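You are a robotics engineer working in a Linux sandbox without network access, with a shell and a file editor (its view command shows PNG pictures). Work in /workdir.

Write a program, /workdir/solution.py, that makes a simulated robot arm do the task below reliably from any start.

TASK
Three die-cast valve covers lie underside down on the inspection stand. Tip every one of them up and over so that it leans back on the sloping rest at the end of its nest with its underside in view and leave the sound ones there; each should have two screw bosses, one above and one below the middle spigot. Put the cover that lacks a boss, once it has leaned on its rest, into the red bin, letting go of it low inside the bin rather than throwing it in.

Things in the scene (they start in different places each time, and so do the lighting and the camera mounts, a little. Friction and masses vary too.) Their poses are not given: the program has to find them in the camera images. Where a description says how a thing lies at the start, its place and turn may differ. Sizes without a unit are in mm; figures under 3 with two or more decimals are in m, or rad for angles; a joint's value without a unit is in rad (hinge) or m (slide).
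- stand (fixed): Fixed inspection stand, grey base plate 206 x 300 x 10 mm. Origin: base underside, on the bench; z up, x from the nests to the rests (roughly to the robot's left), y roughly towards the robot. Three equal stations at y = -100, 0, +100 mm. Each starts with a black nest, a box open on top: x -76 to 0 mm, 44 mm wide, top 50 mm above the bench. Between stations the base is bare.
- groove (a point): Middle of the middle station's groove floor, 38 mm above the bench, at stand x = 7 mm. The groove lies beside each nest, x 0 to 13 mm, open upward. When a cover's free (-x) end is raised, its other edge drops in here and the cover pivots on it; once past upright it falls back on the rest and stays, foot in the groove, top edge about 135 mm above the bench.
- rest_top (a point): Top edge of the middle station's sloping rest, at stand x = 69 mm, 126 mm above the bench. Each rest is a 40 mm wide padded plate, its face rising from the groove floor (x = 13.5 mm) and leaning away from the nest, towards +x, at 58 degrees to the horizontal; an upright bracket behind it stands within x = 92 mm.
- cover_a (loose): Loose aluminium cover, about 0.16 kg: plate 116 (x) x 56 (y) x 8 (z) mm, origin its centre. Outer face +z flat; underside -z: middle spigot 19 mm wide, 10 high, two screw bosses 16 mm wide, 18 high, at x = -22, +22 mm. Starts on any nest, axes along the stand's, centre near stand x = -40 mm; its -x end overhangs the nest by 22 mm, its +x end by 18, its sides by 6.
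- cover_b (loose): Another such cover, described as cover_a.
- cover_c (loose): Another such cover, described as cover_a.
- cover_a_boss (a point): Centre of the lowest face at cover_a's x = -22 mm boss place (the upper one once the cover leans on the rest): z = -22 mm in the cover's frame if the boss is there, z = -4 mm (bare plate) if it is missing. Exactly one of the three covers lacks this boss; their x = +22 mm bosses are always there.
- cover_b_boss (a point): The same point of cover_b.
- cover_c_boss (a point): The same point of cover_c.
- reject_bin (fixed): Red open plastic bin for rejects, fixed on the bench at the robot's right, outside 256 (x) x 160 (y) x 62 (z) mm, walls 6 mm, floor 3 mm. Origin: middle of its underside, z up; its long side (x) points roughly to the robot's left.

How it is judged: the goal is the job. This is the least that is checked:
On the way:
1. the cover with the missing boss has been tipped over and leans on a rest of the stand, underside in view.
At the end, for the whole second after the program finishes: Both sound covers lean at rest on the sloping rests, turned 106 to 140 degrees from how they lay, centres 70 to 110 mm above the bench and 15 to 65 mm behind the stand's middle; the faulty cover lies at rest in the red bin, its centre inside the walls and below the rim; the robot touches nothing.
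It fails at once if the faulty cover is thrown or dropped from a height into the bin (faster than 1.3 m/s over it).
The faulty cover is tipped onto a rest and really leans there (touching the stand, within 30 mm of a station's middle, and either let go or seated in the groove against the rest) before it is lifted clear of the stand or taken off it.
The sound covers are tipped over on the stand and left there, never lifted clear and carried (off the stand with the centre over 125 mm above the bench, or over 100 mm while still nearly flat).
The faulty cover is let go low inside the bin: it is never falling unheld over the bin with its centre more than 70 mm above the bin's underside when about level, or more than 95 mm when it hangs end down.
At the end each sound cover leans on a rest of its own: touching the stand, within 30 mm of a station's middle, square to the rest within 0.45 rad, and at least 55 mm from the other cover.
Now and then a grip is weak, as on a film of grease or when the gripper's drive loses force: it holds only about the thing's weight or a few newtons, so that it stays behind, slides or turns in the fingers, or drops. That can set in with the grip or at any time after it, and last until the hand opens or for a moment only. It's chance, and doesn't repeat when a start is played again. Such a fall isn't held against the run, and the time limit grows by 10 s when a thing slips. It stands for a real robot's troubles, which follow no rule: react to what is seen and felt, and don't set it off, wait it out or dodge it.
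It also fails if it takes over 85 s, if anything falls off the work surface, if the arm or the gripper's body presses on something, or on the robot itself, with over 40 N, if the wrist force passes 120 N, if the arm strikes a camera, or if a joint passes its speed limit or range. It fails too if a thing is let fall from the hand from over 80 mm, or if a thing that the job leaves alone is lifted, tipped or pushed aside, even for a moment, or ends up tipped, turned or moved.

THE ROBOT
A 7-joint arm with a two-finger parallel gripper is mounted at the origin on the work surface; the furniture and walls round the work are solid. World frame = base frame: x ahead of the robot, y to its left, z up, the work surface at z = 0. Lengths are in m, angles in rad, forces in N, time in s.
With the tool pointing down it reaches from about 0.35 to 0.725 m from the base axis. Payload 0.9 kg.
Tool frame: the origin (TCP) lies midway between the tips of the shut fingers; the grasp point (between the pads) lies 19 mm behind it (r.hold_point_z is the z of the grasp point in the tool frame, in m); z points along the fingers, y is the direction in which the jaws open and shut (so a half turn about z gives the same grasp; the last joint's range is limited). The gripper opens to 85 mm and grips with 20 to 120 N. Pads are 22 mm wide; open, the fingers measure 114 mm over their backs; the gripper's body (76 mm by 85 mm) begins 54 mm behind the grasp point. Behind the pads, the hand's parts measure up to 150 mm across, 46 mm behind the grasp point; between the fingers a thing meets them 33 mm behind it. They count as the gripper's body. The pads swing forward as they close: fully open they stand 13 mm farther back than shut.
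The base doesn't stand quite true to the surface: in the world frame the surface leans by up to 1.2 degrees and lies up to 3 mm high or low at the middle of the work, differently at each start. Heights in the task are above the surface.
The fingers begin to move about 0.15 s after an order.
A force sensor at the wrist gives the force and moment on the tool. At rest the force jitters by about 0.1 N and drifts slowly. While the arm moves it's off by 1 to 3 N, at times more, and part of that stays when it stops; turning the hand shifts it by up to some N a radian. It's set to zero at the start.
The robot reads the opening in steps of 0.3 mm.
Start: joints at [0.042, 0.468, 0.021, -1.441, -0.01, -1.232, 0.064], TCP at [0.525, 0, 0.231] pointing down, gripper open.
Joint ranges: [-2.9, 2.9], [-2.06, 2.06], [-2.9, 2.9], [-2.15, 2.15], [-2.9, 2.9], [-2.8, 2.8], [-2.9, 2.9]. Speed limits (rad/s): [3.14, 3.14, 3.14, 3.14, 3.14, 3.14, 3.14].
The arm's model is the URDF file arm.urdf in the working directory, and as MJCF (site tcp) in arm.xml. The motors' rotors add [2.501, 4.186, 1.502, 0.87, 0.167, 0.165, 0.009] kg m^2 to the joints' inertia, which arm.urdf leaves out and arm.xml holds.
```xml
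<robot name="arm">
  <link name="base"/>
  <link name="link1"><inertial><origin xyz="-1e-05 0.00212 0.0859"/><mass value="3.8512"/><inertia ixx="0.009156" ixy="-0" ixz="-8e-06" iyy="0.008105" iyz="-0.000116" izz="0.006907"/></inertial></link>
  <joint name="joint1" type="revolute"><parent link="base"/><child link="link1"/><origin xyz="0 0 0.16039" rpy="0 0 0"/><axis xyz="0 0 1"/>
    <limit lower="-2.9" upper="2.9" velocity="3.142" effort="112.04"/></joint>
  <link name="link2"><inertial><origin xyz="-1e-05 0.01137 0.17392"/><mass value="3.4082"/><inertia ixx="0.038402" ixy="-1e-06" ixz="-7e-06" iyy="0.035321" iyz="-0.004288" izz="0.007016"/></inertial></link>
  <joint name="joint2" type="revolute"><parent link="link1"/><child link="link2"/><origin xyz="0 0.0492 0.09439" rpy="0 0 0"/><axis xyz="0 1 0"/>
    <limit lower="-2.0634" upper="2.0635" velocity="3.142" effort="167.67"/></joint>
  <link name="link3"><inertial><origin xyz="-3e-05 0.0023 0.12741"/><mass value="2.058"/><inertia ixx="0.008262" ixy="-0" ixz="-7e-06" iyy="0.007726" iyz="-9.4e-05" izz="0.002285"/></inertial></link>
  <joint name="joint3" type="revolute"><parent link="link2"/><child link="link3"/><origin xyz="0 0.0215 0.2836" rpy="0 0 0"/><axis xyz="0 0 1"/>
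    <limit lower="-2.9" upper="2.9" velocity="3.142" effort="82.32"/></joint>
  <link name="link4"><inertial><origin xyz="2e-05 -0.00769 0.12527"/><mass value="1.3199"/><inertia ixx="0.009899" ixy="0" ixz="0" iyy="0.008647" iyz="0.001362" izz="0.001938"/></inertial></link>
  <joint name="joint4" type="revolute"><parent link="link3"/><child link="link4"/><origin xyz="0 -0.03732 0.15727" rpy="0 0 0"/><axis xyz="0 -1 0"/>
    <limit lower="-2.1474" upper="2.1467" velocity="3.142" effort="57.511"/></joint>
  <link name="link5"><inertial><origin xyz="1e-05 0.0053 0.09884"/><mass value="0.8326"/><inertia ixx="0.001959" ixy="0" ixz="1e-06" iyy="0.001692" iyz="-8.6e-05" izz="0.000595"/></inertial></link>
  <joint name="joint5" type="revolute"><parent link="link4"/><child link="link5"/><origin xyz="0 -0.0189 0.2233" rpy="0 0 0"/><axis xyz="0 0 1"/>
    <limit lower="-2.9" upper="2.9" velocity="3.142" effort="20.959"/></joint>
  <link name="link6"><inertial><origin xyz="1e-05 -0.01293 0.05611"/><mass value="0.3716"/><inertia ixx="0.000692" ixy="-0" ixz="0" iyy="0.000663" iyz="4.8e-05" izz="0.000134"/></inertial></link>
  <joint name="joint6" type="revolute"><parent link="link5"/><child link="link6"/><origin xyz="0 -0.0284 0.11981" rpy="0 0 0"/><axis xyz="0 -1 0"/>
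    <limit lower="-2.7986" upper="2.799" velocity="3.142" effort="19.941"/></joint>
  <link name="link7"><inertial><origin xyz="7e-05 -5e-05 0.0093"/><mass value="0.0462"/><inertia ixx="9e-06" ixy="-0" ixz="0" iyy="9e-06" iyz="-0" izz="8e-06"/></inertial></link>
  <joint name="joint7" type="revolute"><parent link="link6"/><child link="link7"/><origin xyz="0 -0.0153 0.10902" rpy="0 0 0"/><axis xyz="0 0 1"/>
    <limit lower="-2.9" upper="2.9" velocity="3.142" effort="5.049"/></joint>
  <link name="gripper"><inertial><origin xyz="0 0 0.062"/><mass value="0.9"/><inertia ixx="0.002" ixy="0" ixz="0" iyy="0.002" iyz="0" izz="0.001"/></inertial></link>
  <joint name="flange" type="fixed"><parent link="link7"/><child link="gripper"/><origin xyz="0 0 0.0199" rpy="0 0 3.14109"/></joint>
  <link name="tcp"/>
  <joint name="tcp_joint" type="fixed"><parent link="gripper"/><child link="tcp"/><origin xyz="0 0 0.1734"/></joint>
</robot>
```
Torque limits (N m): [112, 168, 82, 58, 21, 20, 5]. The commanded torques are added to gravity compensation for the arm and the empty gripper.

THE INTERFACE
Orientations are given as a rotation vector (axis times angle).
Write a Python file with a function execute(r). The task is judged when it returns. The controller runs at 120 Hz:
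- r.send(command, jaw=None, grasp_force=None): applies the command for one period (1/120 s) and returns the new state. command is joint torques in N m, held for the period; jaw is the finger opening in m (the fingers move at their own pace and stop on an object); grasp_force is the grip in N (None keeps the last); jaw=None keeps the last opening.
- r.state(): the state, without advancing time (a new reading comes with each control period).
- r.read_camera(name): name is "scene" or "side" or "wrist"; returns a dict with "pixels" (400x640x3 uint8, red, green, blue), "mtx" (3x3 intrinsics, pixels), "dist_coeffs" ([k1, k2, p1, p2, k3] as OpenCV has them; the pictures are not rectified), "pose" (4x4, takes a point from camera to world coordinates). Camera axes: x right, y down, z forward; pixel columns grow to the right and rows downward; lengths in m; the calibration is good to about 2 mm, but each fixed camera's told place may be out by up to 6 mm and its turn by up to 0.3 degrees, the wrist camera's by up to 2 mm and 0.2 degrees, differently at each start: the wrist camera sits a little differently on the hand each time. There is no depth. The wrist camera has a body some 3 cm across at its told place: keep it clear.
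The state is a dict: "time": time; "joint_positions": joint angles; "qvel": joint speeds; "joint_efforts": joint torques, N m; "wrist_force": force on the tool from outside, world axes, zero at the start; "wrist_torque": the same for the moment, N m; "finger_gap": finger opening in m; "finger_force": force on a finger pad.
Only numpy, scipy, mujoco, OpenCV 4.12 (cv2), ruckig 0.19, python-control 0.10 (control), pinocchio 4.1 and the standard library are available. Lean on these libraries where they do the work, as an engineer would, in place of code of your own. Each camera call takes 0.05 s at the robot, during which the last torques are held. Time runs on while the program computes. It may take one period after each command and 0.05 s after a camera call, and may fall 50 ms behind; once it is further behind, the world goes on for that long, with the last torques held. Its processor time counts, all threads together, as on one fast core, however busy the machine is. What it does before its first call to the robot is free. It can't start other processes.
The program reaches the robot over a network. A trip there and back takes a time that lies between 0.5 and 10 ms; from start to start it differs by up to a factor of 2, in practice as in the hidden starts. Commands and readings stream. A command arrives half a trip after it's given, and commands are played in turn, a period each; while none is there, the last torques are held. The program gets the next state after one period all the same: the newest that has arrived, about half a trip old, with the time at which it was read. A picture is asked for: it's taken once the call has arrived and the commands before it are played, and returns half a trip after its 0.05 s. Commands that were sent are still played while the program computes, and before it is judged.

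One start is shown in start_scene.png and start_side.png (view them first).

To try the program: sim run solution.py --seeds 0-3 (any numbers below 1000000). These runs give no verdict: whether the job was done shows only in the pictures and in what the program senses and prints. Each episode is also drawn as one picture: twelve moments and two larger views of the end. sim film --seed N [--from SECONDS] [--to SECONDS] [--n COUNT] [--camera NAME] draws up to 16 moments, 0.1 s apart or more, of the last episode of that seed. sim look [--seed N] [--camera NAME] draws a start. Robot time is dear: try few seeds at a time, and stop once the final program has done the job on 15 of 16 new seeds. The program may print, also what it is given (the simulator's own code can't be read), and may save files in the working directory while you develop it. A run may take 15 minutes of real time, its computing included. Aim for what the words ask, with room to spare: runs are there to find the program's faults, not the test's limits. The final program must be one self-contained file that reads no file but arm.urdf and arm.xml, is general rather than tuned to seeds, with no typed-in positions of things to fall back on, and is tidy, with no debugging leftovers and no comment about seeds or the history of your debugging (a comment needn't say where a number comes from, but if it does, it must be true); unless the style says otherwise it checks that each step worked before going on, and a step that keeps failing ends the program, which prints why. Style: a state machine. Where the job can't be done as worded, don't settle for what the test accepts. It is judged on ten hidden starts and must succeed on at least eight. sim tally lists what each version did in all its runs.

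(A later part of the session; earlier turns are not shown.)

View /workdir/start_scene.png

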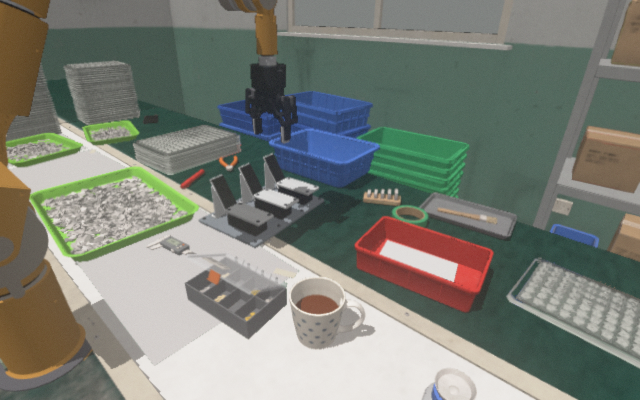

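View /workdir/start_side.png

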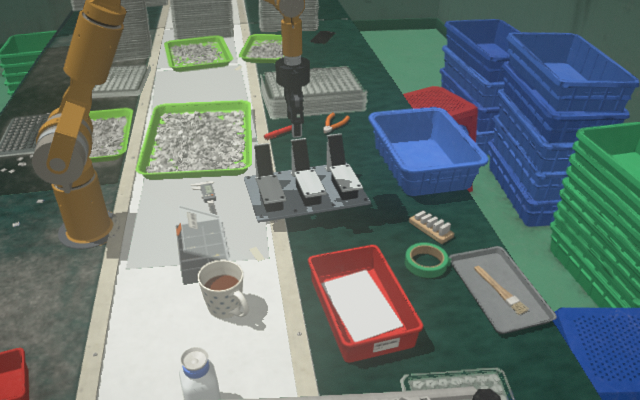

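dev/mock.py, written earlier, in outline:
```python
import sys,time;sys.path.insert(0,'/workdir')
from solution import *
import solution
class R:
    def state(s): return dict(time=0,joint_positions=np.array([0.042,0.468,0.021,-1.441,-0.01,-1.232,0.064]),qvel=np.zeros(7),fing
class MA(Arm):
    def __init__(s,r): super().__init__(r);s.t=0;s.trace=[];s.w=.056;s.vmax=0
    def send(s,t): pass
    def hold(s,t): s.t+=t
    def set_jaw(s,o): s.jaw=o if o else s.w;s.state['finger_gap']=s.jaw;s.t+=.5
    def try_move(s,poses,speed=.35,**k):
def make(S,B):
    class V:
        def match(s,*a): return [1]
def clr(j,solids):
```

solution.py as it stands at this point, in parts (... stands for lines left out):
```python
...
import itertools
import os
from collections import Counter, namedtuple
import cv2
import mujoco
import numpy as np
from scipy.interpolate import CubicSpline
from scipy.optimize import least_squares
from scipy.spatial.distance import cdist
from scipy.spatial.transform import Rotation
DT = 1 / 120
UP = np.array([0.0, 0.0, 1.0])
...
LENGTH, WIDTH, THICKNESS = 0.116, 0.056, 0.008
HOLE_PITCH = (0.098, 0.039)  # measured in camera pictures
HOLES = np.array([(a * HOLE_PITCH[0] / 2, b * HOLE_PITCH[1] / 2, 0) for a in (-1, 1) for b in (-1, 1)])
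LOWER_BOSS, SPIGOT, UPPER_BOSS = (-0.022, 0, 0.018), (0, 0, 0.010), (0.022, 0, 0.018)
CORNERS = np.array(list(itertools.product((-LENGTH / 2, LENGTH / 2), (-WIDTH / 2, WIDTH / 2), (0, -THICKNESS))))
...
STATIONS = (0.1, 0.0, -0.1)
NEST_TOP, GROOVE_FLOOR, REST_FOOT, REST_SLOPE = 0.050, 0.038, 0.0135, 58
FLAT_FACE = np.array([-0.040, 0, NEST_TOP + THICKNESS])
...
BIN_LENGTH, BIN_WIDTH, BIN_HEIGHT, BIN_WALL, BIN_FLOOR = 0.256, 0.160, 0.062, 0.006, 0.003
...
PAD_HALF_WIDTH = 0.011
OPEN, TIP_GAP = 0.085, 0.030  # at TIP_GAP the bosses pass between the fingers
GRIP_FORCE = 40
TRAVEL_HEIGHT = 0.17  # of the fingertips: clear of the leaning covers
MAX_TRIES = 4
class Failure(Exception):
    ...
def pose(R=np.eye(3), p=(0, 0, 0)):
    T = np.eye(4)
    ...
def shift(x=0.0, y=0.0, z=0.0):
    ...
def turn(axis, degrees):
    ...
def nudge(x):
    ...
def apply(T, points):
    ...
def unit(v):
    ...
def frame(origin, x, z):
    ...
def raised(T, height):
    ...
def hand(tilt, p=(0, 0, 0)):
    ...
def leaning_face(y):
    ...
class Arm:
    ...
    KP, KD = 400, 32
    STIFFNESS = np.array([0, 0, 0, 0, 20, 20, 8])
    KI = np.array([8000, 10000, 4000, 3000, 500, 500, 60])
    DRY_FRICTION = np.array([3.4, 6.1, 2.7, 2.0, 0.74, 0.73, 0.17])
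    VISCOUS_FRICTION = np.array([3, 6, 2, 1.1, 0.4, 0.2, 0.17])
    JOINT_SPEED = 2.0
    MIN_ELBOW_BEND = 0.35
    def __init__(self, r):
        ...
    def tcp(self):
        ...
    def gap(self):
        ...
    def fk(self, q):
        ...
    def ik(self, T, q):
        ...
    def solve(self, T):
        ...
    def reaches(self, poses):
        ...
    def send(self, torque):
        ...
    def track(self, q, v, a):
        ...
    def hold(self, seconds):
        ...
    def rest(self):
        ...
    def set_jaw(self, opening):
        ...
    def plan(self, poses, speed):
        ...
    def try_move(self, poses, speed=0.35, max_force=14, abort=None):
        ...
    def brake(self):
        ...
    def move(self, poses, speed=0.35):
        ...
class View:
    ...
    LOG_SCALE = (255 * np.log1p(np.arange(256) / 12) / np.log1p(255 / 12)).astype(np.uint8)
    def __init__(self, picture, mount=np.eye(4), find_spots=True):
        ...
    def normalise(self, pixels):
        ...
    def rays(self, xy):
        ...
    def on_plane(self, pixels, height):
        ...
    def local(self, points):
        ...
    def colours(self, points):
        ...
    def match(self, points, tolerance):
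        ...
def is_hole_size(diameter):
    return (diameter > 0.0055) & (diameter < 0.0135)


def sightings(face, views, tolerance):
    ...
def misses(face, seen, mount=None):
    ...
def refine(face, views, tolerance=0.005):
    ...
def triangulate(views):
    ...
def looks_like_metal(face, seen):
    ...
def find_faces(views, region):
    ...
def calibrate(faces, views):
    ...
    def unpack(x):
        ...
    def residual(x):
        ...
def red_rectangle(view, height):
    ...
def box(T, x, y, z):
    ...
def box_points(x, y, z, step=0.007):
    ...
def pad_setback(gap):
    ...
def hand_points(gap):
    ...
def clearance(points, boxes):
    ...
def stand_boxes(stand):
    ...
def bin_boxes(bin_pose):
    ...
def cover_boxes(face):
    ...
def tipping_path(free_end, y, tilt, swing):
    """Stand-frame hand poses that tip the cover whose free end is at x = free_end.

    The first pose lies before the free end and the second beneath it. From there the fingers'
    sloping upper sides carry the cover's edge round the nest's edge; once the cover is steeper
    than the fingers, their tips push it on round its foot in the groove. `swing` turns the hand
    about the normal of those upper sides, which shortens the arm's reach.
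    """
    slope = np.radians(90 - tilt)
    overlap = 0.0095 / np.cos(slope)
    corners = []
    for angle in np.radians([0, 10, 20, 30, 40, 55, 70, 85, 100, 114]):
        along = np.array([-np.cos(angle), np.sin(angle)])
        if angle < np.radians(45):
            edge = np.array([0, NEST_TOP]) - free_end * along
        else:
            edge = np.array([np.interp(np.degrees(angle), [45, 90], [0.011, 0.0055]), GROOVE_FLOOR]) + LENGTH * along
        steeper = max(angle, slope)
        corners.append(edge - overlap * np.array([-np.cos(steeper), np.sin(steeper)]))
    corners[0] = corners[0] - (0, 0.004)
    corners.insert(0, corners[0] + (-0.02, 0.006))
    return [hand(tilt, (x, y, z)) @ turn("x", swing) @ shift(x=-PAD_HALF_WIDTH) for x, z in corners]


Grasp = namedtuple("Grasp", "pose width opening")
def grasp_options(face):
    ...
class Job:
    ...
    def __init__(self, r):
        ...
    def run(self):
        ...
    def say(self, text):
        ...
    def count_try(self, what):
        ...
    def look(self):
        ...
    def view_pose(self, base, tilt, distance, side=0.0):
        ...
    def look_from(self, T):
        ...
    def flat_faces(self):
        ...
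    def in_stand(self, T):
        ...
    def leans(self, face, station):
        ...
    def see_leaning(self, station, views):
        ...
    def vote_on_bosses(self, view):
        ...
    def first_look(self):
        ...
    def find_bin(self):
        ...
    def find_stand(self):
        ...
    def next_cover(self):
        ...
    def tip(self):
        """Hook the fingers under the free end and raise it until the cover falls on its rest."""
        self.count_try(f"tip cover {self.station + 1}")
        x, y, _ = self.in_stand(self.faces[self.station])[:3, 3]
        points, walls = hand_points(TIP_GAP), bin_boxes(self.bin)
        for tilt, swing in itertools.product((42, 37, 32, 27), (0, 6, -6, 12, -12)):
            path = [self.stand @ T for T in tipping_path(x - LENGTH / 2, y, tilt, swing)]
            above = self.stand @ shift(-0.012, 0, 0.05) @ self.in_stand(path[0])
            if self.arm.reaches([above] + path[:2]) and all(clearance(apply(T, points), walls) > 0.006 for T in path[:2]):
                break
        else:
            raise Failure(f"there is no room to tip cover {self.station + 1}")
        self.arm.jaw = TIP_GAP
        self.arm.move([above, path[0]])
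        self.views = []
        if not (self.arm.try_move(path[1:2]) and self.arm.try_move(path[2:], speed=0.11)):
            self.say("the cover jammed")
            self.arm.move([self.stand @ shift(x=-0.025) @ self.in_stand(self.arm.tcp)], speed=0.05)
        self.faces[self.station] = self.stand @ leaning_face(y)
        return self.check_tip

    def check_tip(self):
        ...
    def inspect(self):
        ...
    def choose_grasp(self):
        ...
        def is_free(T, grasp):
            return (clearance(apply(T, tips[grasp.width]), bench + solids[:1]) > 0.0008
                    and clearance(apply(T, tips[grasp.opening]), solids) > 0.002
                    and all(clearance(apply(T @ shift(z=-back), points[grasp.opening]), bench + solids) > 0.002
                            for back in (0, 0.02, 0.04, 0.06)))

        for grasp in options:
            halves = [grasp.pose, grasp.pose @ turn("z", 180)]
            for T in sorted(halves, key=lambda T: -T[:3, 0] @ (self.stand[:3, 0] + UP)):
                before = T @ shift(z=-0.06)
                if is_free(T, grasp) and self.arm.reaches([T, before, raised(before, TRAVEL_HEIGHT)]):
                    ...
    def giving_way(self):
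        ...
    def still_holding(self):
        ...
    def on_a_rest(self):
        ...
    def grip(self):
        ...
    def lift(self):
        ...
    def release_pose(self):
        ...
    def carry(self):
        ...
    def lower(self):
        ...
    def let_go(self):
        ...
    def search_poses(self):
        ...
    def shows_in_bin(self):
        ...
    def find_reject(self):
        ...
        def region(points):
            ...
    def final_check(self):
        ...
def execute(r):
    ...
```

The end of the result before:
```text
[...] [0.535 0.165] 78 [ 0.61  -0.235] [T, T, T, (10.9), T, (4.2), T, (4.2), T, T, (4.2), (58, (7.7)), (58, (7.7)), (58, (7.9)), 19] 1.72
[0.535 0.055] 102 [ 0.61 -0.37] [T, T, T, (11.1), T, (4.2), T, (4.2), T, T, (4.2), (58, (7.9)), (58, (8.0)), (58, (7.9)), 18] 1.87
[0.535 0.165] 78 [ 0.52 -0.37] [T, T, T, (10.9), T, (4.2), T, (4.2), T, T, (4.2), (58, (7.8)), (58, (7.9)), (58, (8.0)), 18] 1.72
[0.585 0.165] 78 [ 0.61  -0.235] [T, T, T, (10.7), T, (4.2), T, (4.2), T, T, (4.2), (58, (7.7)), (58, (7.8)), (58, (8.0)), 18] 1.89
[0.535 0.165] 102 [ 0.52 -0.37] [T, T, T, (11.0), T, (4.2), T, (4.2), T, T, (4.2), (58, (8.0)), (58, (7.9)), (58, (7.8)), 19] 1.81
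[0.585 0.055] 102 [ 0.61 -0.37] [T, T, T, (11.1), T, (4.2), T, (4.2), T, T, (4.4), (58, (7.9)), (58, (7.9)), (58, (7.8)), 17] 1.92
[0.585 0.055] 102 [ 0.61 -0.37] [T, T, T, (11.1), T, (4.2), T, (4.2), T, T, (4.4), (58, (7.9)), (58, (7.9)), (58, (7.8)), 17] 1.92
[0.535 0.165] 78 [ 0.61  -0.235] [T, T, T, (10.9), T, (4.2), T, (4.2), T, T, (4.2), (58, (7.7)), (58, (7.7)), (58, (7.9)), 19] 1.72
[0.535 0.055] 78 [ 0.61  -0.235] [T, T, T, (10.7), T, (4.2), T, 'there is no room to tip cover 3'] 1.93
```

```bash
cd /workdir; python3 - <<'E'
s=open('solution.py').read()
s=s.replace("(diameter > 0.0055)","(diameter > 0.0043)")
s=s.replace("corners[0] + (-0.02, 0.006)","corners[0] + (-0.016, 0.005)")
s=s.replace("(42, 37, 32, 27)","(42, 37, 32, 27, 23)").replace("walls) > 0.006 for","walls) > 0.005 for")
open('solution.py','w').write(s)
E
cat > dev/mock2.py <<'E'
from mock import *
from collections import Counter
rng=np.random.default_rng(1);C=Counter();last=[None]
o=solution.tipping_path
def tp(a,b,t,s): last[0]=(t,s);return o(a,b,t,s)
solution.tipping_path=tp
for n in range(150):
    S,B=scene(rng);j=make(S,B);j.faces=[S@shift(*FLAT_FACE)@shift(y=y) for y in STATIONS]
    j.look_from(j.view_pose(j.faces[1],36,.32));j.arm.try_move=lambda *a,**k:True
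    for s in range(3):
        j.station=s
        try: j.tip();C[last[0]]+=1
        except Failure as e: C[str(e)]+=1
print(C)
E
cat > dev/drop.py <<'E'
from mock import *
from collections import Counter
import pickle
def geoms(bs):
    s=''
    for Ti,h in bs:
        T=np.linalg.inv(Ti);q=Rotation.from_matrix(T[:3,:3]).as_quat()[[3,0,1,2]]
        s+=f'<geom type="box" size="{h[0]} {h[1]} {h[2]}" pos="{T[0,3]} {T[1,3]} {T[2,3]}" quat="{q[0]} {q[1]} {q[2]} {q[3]}"/>'
    return s
def drop(S,B,rej,T,v,w):
    bs=[box(S,(-.103,.103),(-.15,.15),(0,.01))]+bin_boxes(B)+[box(B,(-.128,.128),(-.08,.08),(0,.003))]
    for k,y in enumerate(STATIONS):
        bs+=stand_boxes(S)[2+3*k:4+3*k]+[box(S,(-.076,0),(y+s*.022,y+s*.018),(0,.05)) for s in(-1,1)]+[box(S,x,(y-.022,y+.022),(0,.05)) for x in((-.076,-.072),(-.004,0))]
        if k!=rej: bs+=cover_boxes(S@leaning_face(y))
    m=mujoco.MjModel.from_xml_string(f'<mujoco><option timestep=".001"/><default><geom friction=".5" solref=".005 1"/></default><worldbody><geom type="plane" size="2 2 1"/>{geoms(bs)}<body><freejoint/><geom type="box" size=".058 .028 .004" pos="0 0 -.004" density="2700"/><geom type="cylinder" size=".0095 .005" pos="0 0 .005" density="2700"/><geom type="cylinder" size=".008 .009" pos="-.022 0 .009" density="2700"/></body></worldbody></mujoco>')
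    d=mujoco.MjData(m);d.qpos[:3]=T[:3,3];d.qpos[3:]=Rotation.from_matrix(T[:3,:3]).as_quat()[[3,0,1,2]];d.qvel[:3]=v;d.qvel[3:]=w
    mujoco.mj_step(m,d,2000);return pose(d.xmat[1].reshape(3,3).copy(),d.xpos[1].copy())
rng=np.random.default_rng(int(sys.argv[1]));C=Counter()
for n in range(100):
    S,B=scene(rng);j=make(S,B);j.faces=[S@leaning_face(y) for y in STATIONS];j.reject=rng.integers(3)
    j.look_from(j.view_pose(S@shift(.035,0,.09),55,.28));j.grip();H=np.linalg.inv(j.arm.tcp)@j.faces[j.reject];j.lift();j.arm.trace=[];j.carry()
    tr=[T for T,g in j.arm.trace];k=rng.integers(len(tr)-1);v=(tr[k+1][:3,3]-tr[k][:3,3])/(6*DT)
    F=drop(S,B,j.reject,tr[k]@H,v,rng.normal(0,1,3)*(1,4,1))
    if F[2,2]<0: F=F@shift(z=-.008)@turn('x',180)
    x,y,z=apply(np.linalg.inv(B)@F,(0,0,-.004))
    if abs(x)<.122 and abs(y)<.074 and z<.062: C['bin']+=1;continue
    j.arm.q=j.arm.solve(raised(tr[k],.25)) if j.arm.reaches([raised(tr[k],.25)]) else j.arm.home;j.faces[j.reject]=F;j.arm.trace=[]
    t=time.time()
    try:
        g=j.choose_grasp();t=time.time()-t;j.arm.w=g.width;j.grip();j.lift();j.carry();j.lower();j.let_go()
        c=clr(j,stand_boxes(S)+bin_boxes(B)+sum([cover_boxes(j.faces[k]) for k in range(3) if k!=j.reject],[]));r='ok' if c>0 else 'touch';C[r,g.width]+=1
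    except Failure as e: r=str(e);C[r]+=1;t=time.time()-t;c=None
    if r!='ok' or t>1 or F[2,2]<.6: print(r,c,round(t,2),j.reject,'x',j.in_stand(F)[:3,0],'n',j.in_stand(F)[:3,2],'p',j.in_stand(F)[:3,3],'bin',np.array([x,y]))
print(C)
E
cd dev; export OMP_NUM_THREADS=1 OPENBLAS_NUM_THREADS=1; (cd ..; PYTHONPATH=dev python3 dev/mock2.py) & (cd ..; PYTHONPATH=dev python3 dev/drop.py 0 >/tmp/a) & (cd ..; PYTHONPATH=dev python3 dev/drop.py 1 > /tmp/b); wait; cat /tmp/a /tmp/b
```

```text
Traceback (most recent call last):
Traceback (most recent call last):
Traceback (most recent call last):
  File "/workdir/dev/drop.py", line 1, in <module>
    from mock import *
  File "/workdir/dev/mock.py", line 2, in <module>
    from solution import *
  File "/workdir/solution.py", line 15, in <module>
    import cv2
ModuleNotFoundError: No module named 'cv2'
  File "/workdir/dev/mock2.py", line 1, in <module>
    from mock import *
  File "/workdir/dev/mock.py", line 2, in <module>
    from solution import *
  File "/workdir/solution.py", line 15, in <module>
    import cv2
ModuleNotFoundError: No module named 'cv2'
  File "/workdir/dev/drop.py", line 1, in <module>
    from mock import *
  File "/workdir/dev/mock.py", line 2, in <module>
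    from solution import *
  File "/workdir/solution.py", line 15, in <module>
    import cv2
ModuleNotFoundError: No module named 'cv2'
```

```bash
cd /workdir; export OMP_NUM_THREADS=1 OPENBLAS_NUM_THREADS=1; python3 dev/mock2.py & python3 dev/drop.py 0 >/tmp/a & python3 dev/drop.py 1 > /tmp/b; wait; cat /tmp/a /tmp/b
```

```text
Counter({(42, 0): 434, (37, 0): 7, (42, -6): 4, (32, 0): 2, (27, 0): 1, (32, 6): 1, (32, -6): 1})
the faulty cover lies where the hand cannot grip it None 0.7 2 x [-0.883  0.47  -0.   ] n [0.314 0.591 0.743] p [-0.228  0.003  0.025] bin [ 0.19  -0.057]
ok 6.5 0.09 1 x [0.544 0.    0.839] n [-0.839  0.     0.544] p [0.036 0.001 0.091] bin [ 0.432 -0.074]
ok 6.9 0.1 2 x [0.569 0.    0.822] n [-0.822  0.     0.569] p [ 0.034 -0.099  0.09 ] bin [ 0.356 -0.174]
ok 6.4 0.13 0 x [0.566 0.    0.824] n [-0.824  0.     0.566] p [0.034 0.101 0.09 ] bin [0.483 0.031]
ok 7.9 0.13 0 x [ 0.555 -0.     0.832] n [-0.832 -0.     0.555] p [0.035 0.1   0.091] bin [0.487 0.14 ]
ok 6.4 0.13 2 x [ 0.57  -0.01   0.821] n [-0.821  0.015  0.57 ] p [ 0.034 -0.098  0.09 ] bin [ 0.458 -0.121]
ok 6.0 0.1 2 x [ 0.572 -0.004  0.82 ] n [-0.82   0.006  0.572] p [ 0.034 -0.098  0.09 ] bin [ 0.4   -0.161]
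the faulty cover lies where the hand cannot grip it None 0.77 0 x [ 0.771 -0.506  0.387] n [-0.149  0.447  0.882] p [-0.001  0.068  0.075] bin [0.359 0.146]
ok 6.7 0.12 1 x [0.542 0.    0.84 ] n [-0.84   0.     0.542] p [0.036 0.001 0.091] bin [0.387 0.   ]
ok 3.9 0.09 2 x [0.573 0.    0.819] n [-0.819  0.     0.573] p [ 0.034 -0.096  0.09 ] bin [ 0.457 -0.01 ]
ok 7.0 0.1 2 x [0.562 0.    0.827] n [-0.827  0.     0.562] p [ 0.035 -0.099  0.09 ] bin [ 0.415 -0.121]
ok 6.5 0.11 1 x [ 0.533 -0.     0.846] n [-0.846 -0.     0.533] p [ 0.037 -0.001  0.091] bin [ 0.408 -0.033]
ok 7.6 0.1 2 x [0.545 0.    0.839] n [-0.839  0.     0.545] p [ 0.036 -0.1    0.091] bin [ 0.51  -0.066]
ok 5.9 0.13 2 x [ 0.567 -0.015  0.824] n [-0.824  0.022  0.567] p [ 0.034 -0.098  0.09 ] bin [ 0.386 -0.163]
Counter({'bin': 51, ('ok', 0.056): 45, 'the faulty cover lies where the hand cannot grip it': 2, ('ok', 0.008): 2})
ok 7.9 0.11 2 x [ 0.576 -0.     0.818] n [-0.818 -0.     0.576] p [ 0.033 -0.1    0.09 ] bin [ 0.474 -0.075]
ok 7.2 0.11 0 x [0.574 0.    0.819] n [-0.819  0.     0.574] p [0.033 0.101 0.09 ] bin [0.478 0.162]
ok 8.0 0.1 1 x [-0.548 -0.075 -0.833] n [-0.825 -0.113  0.554] p [-0.105 -0.006  0.053] bin [ 0.289 -0.121]
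ok 7.4 1.04 2 x [-0.947 -0.211 -0.242] n [-0.237 -0.053  0.97 ] p [-0.291 -0.069  0.022] bin [ 0.132 -0.137]
touch -3.7 0.1 0 x [ 0.989 -0.148 -0.   ] n [-0. -0.  1.] p [-0.042  0.092  0.058] bin [0.373 0.118]
ok 7.4 0.11 1 x [0.574 0.002 0.819] n [-0.819 -0.003  0.574] p [ 0.033 -0.001  0.09 ] bin [ 0.385 -0.014]
ok 5.6 0.11 1 x [ 0.559 -0.005  0.829] n [-0.829  0.007  0.559] p [0.035 0.002 0.091] bin [0.436 0.033]
ok 7.7 0.1 1 x [ 0.572 -0.003  0.82 ] n [-0.82   0.005  0.572] p [0.034 0.    0.09 ] bin [0.448 0.092]
ok 7.8 0.09 0 x [0.564 0.    0.826] n [-0.826  0.     0.564] p [0.034 0.1   0.09 ] bin [0.588 0.067]
ok 6.0 0.1 2 x [0.564 0.006 0.826] n [-0.826 -0.009  0.564] p [ 0.034 -0.102  0.09 ] bin [ 0.415 -0.167]
ok 7.9 0.09 2 x [0.558 0.    0.83 ] n [-0.83   0.     0.558] p [ 0.035 -0.1    0.091] bin [ 0.409 -0.113]
ok 7.2 0.08 2 x [ 0.57  -0.     0.822] n [-0.822 -0.     0.57 ] p [ 0.034 -0.101  0.09 ] bin [ 0.344 -0.144]
ok 3.8 0.1 2 x [0.537 0.    0.844] n [-0.844  0.     0.537] p [ 0.037 -0.096  0.091] bin [ 0.418 -0.09 ]
the faulty cover lies where the hand cannot grip it None 6.28 2 x [ 0.959  0.223 -0.176] n [ 0.213 -0.15   0.966] p [ 0.003 -0.188  0.023] bin [ 0.399 -0.178]
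ok 5.7 0.11 0 x [ 0.575 -0.002  0.818] n [-0.818  0.002  0.575] p [0.033 0.102 0.09 ] bin [0.496 0.143]
ok 1.9 0.1 0 x [ 0.574 -0.     0.819] n [-0.819 -0.     0.574] p [0.034 0.094 0.09 ] bin [0.46  0.122]
touch -0.4 0.09 1 x [ 1.    -0.016  0.   ] n [-0.  0.  1.] p [-0.038  0.006  0.058] bin [0.359 0.088]
ok 3.6 0.09 0 x [0.541 0.    0.841] n [-0.841  0.     0.541] p [0.037 0.104 0.091] bin [0.481 0.166]
ok 5.6 0.11 1 x [ 0.541 -0.     0.841] n [-0.841 -0.     0.541] p [ 0.037 -0.002  0.091] bin [0.449 0.091]
ok 5.6 0.1 1 x [0.562 0.011 0.827] n [-0.827 -0.016  0.562] p [ 0.034 -0.002  0.09 ] bin [ 0.536 -0.018]
ok 6.5 0.08 1 x [ 0.576 -0.     0.818] n [-0.818 -0.     0.576] p [ 0.033 -0.002  0.09 ] bin [0.388 0.019]
ok 7.2 0.11 0 x [ 0.572 -0.     0.82 ] n [-0.82  -0.     0.572] p [0.034 0.099 0.09 ] bin [0.413 0.117]
ok 5.9 0.1 2 x [0.57  0.    0.821] n [-0.821  0.     0.57 ] p [ 0.034 -0.098  0.09 ] bin [ 0.479 -0.104]
ok 5.0 0.09 2 x [0.554 0.005 0.832] n [-0.832 -0.008  0.554] p [ 0.035 -0.103  0.091] bin [ 0.421 -0.102]
ok 2.3 0.12 2 x [ 0.556 -0.014  0.831] n [-0.831  0.021  0.556] p [ 0.035 -0.094  0.091] bin [ 0.438 -0.164]
Counter({('ok', 0.056): 52, 'bin': 45, ('touch', 0.056): 2, 'the faulty cover lies where the hand cannot grip it': 1})
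```

```bash
cd /workdir; python3 - <<'E'
s=open('solution.py').read()
s=s.replace("if is_free(T, grasp) and self.arm.reaches([T, before, raised(before, TRAVEL_HEIGHT)]):","if self.arm.reaches([T, before, raised(before, TRAVEL_HEIGHT)]) and is_free(T, grasp):")
open('solution.py','w').write(s)
E
cat > dev/mk.py <<'E'
import sys
state,delay,dur,tilt,swing=sys.argv[2:7]
s=open('/workdir/dev/wrap.py').read().replace('#PATCH',f'''
_tp=tipping_path
if {tilt}: tipping_path=lambda a,b,t,s:_tp(a,b,{tilt},{swing})
def patch(job):
    w=[1e9];o=job.{state};send=job.r.send
    def {state}():
        if w[0]==1e9: w[0]=job.arm.state['time']+{delay}
        return o()
    job.{state}={state}
    def sd(t,jaw=None,grasp_force=None):
        if w[0]<job.arm.state['time']<w[0]+{dur} and jaw==0: jaw=.0575
        return send(t,jaw=jaw,grasp_force=grasp_force)
    job.r.send=sd
''')
open(f'/workdir/dev/{sys.argv[1]}.py','w').write(s)
E
python3 dev/mk.py ta lift -1 3 27 0; python3 dev/mk.py tb carry 0.4 0.25 42 -12; python3 dev/mk.py tc carry 0.7 0.25 32 6; python3 dev/mk.py td carry 0.85 0.25 0 0
sim run dev/ta.py --seeds 10; sim run dev/tb.py --seeds 11; sim run dev/tc.py --seeds 12; sim run dev/td.py --seeds 13
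```

```text
seed 10: ran (37.37 s, 0.23 s of it while the program computed)
  peaks (forces smoothed over 0.04 s; joint_speed as a share of its limit): {'wrist_N': 11.0, 'joint_speed': 0.57}
  printed:
    2.4 find_stand | 4.6 tip | 9.1 tip | 13.4 tip | 17.7 inspect | 18.7 cover 3 lacks a boss | 18.7 grip | 20.9 lift | 21.6 the cover slipped | 22.3 let_go | 23.3 find_reject | 25.1 grip | 27.3 lift | 28.0 carry | 30.0 lower | 31.1 let_go | 32.2 find_reject | 34.6 final_check | 35.9 done: the sound covers lean on their rests and the faulty one is in the bin
    578_57 yaw 83.2 bin [-0.376  0.014  0.   ] [[True, True, True, True], [True, True, True], [False, False]]
    reject [ 0.535  0.     0.845 -0.845  0.003  0.535  0.037 -0.099  0.091] lean [array([-1.153, -2.382,  0.912]), array([-1.134,  0.91 ,  0.654])]
seed 10 drawn, picture: /workdir/pics/film_21_10.png
1 run
seed 11: ran (6.33 s, 0.34 s of it while the program computed)
  peaks (forces smoothed over 0.04 s; joint_speed as a share of its limit): {'wrist_N': 1.62, 'joint_speed': 0.56}
  printed:
    2.4 find_stand | 4.6 tip | 4.6 STOPPED: there is no room to tip cover 1
    545_95 yaw 81.2 bin [-0.347 -0.115 -0.   ] [[], [], []]
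seed 11 drawn, picture: /workdir/pics/film_22_11.png
1 run
seed 12: ran (38.93 s, 0.16 s of it while the program computed)
  peaks (forces smoothed over 0.04 s; joint_speed as a share of its limit): {'wrist_N': 10.94, 'joint_speed': 0.52}
  printed:
    2.3 find_stand | 4.5 tip | 8.9 tip | 13.2 tip | 17.5 inspect | 18.5 cover 3 lacks a boss | 18.5 grip | 20.7 lift | 21.4 carry | 23.1 the cover slipped out | 23.1 let_go | 24.5 find_reject | 26.2 grip | 28.6 lift | 29.3 carry | 31.0 lower | 32.1 let_go | 33.2 find_reject | 35.7 final_check | 37.5 done: the sound covers lean on their rests and the faulty one is in the bin
    550_153 yaw 83.5 bin [-0.403 -0.098 -0.   ] [[True, True, True, True], [True, True, True], [False, False]]
    reject [-0.988 -0.154  0.003  0.002  0.004  1.    -0.191 -0.098  0.009] lean [array([-3.468, -0.759,  3.027]), array([-3.202,  2.121,  2.748])]
seed 12 drawn, picture: /workdir/pics/film_23_12.png
1 run
seed 13: ran (28.96 s, 0.11 s of it while the program computed)
  peaks (forces smoothed over 0.04 s; joint_speed as a share of its limit): {'wrist_N': 7.69, 'joint_speed': 0.56}
  printed:
    2.3 find_stand | 4.6 tip | 9.0 tip | 13.3 tip | 17.6 inspect | 18.5 cover 2 lacks a boss | 18.5 grip | 20.7 lift | 21.4 carry | 23.2 the cover slipped out | 23.2 let_go | 24.6 find_reject | 26.3 final_check | 27.5 done: the sound covers lean on their rests and the faulty one is in the bin
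    573_141 yaw 85.3 bin [-0.362 -0.039 -0.   ] [[True, True, True, True], [False, False, False], [True, True]]
    reject [ 0.543 -0.001  0.84  -0.84   0.002  0.543  0.037  0.001  0.091] lean [array([-1.75 ,  0.588,  1.368]), array([-1.861, -2.084,  0.846])]
seed 13 drawn, picture: /workdir/pics/film_24_13.png
1 run
```

```bash
cd /workdir; sim film --seed 12 --from 22.5 --to 33.5 --n 16 --camera side; cp pics/$(ls -t pics|head -1) pics/a.png
sed -i 's/_tp(a,b,{tilt},{swing})/_tp(a,b,{tilt},{swing} if b<-.05 else 0)/' dev/mk.py
python3 dev/mk.py tb carry 0.42 0.25 42 -12; python3 dev/mk.py tc carry 0.55 0.25 23 0; python3 dev/mk.py td carry 0.25 0.25 0 0;python3 dev/mk.py te carry 0.75 0.25 0 0
sim run dev/tb.py --seeds 11; sim run dev/tc.py --seeds 14; sim run dev/td.py --seeds 15;  sim run dev/te.py --seeds 2
```

View /workdir/pics/a.png

```text
picture: /workdir/pics/part_2_12.png
seed 11: ran (39.4 s, 0.26 s of it while the program computed)
  peaks (forces smoothed over 0.04 s; joint_speed as a share of its limit): {'wrist_N': 16.61, 'joint_speed': 0.56}
  printed:
    2.4 find_stand | 4.6 tip | 9.1 tip | 13.4 tip | 17.7 inspect | 18.6 cover 1 lacks a boss | 18.6 grip | 20.9 lift | 21.6 carry | 22.9 the cover slipped out | 22.9 let_go | 24.3 find_reject | 26.4 grip | 28.6 lift | 29.3 carry | 31.5 lower | 32.7 let_go | 33.7 find_reject | 36.2 final_check | 38.0 done: the sound covers lean on their rests and the faulty one is in the bin
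    545_95 yaw 81.2 bin [-0.347 -0.115 -0.   ] [[False, False, False, False], [True, True, True], [True, True]]
    reject [-0.999  0.032 -0.    -0.     0.001  1.    -0.056  0.095  0.058] lean [array([-0.928,  0.394,  1.083]), array([-1.495, -0.518,  1.433])]
seed 11 drawn, picture: /workdir/pics/film_25_11.png
1 run
seed 14: ran (29.58 s, 1.52 s of it while the program computed)
  peaks (forces smoothed over 0.04 s; joint_speed as a share of its limit): {'wrist_N': 11.02, 'joint_speed': 0.57}
  printed:
    2.4 find_stand | 4.9 tip | 9.4 tip | 13.7 tip | 18.0 inspect | 19.0 cover 3 lacks a boss | 19.0 grip | 21.2 lift | 21.9 carry | 23.4 the cover slipped out | 23.4 let_go | 24.8 find_reject | 26.7 grip | 26.7 STOPPED: the faulty cover lies where the hand cannot grip it
    573_77 yaw 96.9 bin [-0.379  0.005 -0.   ] [[True, True, True], [True, True, True], [False, False]]
    reject [-1.    -0.007  0.007  0.007 -0.065  0.998 -0.194 -0.073  0.009] lean [array([-3.765, -0.613,  2.818]), array([-3.785, -0.26 ,  2.761])]
seed 14 drawn, picture: /workdir/pics/film_26_14.png
1 run
seed 15: ran (39.27 s, 0.14 s of it while the program computed)
  peaks (forces smoothed over 0.04 s; joint_speed as a share of its limit): {'wrist_N': 8.59, 'joint_speed': 0.51}
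  printed:
    2.5 find_stand | 4.7 tip | 9.2 tip | 13.5 tip | 17.8 inspect | 18.7 cover 1 lacks a boss | 18.7 grip | 20.9 lift | 21.6 carry | 22.8 the cover slipped out | 22.8 let_go | 24.2 find_reject | 26.0 grip | 28.3 lift | 29.0 carry | 31.5 lower | 32.6 let_go | 33.7 find_reject | 36.2 final_check | 37.8 done: the sound covers lean on their rests and the faulty one is in the bin
    567_136 yaw 81.1 bin [-0.447 -0.045  0.   ] [[False, False, False, False], [True, True, True], [True, True]]
    reject [-0.749 -0.002 -0.662 -0.662  0.     0.749  0.022  0.099  0.094] lean [array([-1.83 ,  1.213,  1.604]), array([-1.743,  1.363,  1.703])]
seed 15 drawn, picture: /workdir/pics/film_27_15.png
1 run
seed 2: ran (28.92 s, 0.17 s of it while the program computed)
  peaks (forces smoothed over 0.04 s; joint_speed as a share of its limit): {'wrist_N': 6.79, 'joint_speed': 0.58}
  printed:
    2.3 find_stand | 4.6 tip | 9.0 tip | 13.3 tip | 17.6 inspect | 18.5 cover 3 lacks a boss | 18.5 grip | 20.8 lift | 21.5 carry | 23.2 the cover slipped out | 23.2 let_go | 24.6 find_reject | 26.3 final_check | 27.5 done: the sound covers lean on their rests and the faulty one is in the bin
    550_69 yaw 81.9 bin [-0.315 -0.09  -0.   ] [[True, True, True, True], [True, True, True], [False, False]]
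    reject [ 0.546  0.001  0.838 -0.838 -0.002  0.546  0.037 -0.1    0.091] lean [array([-1.446,  0.599,  1.496]), array([-0.934,  0.508,  1.136])]
seed 2 drawn, picture: /workdir/pics/film_28_2.png
1 run
```

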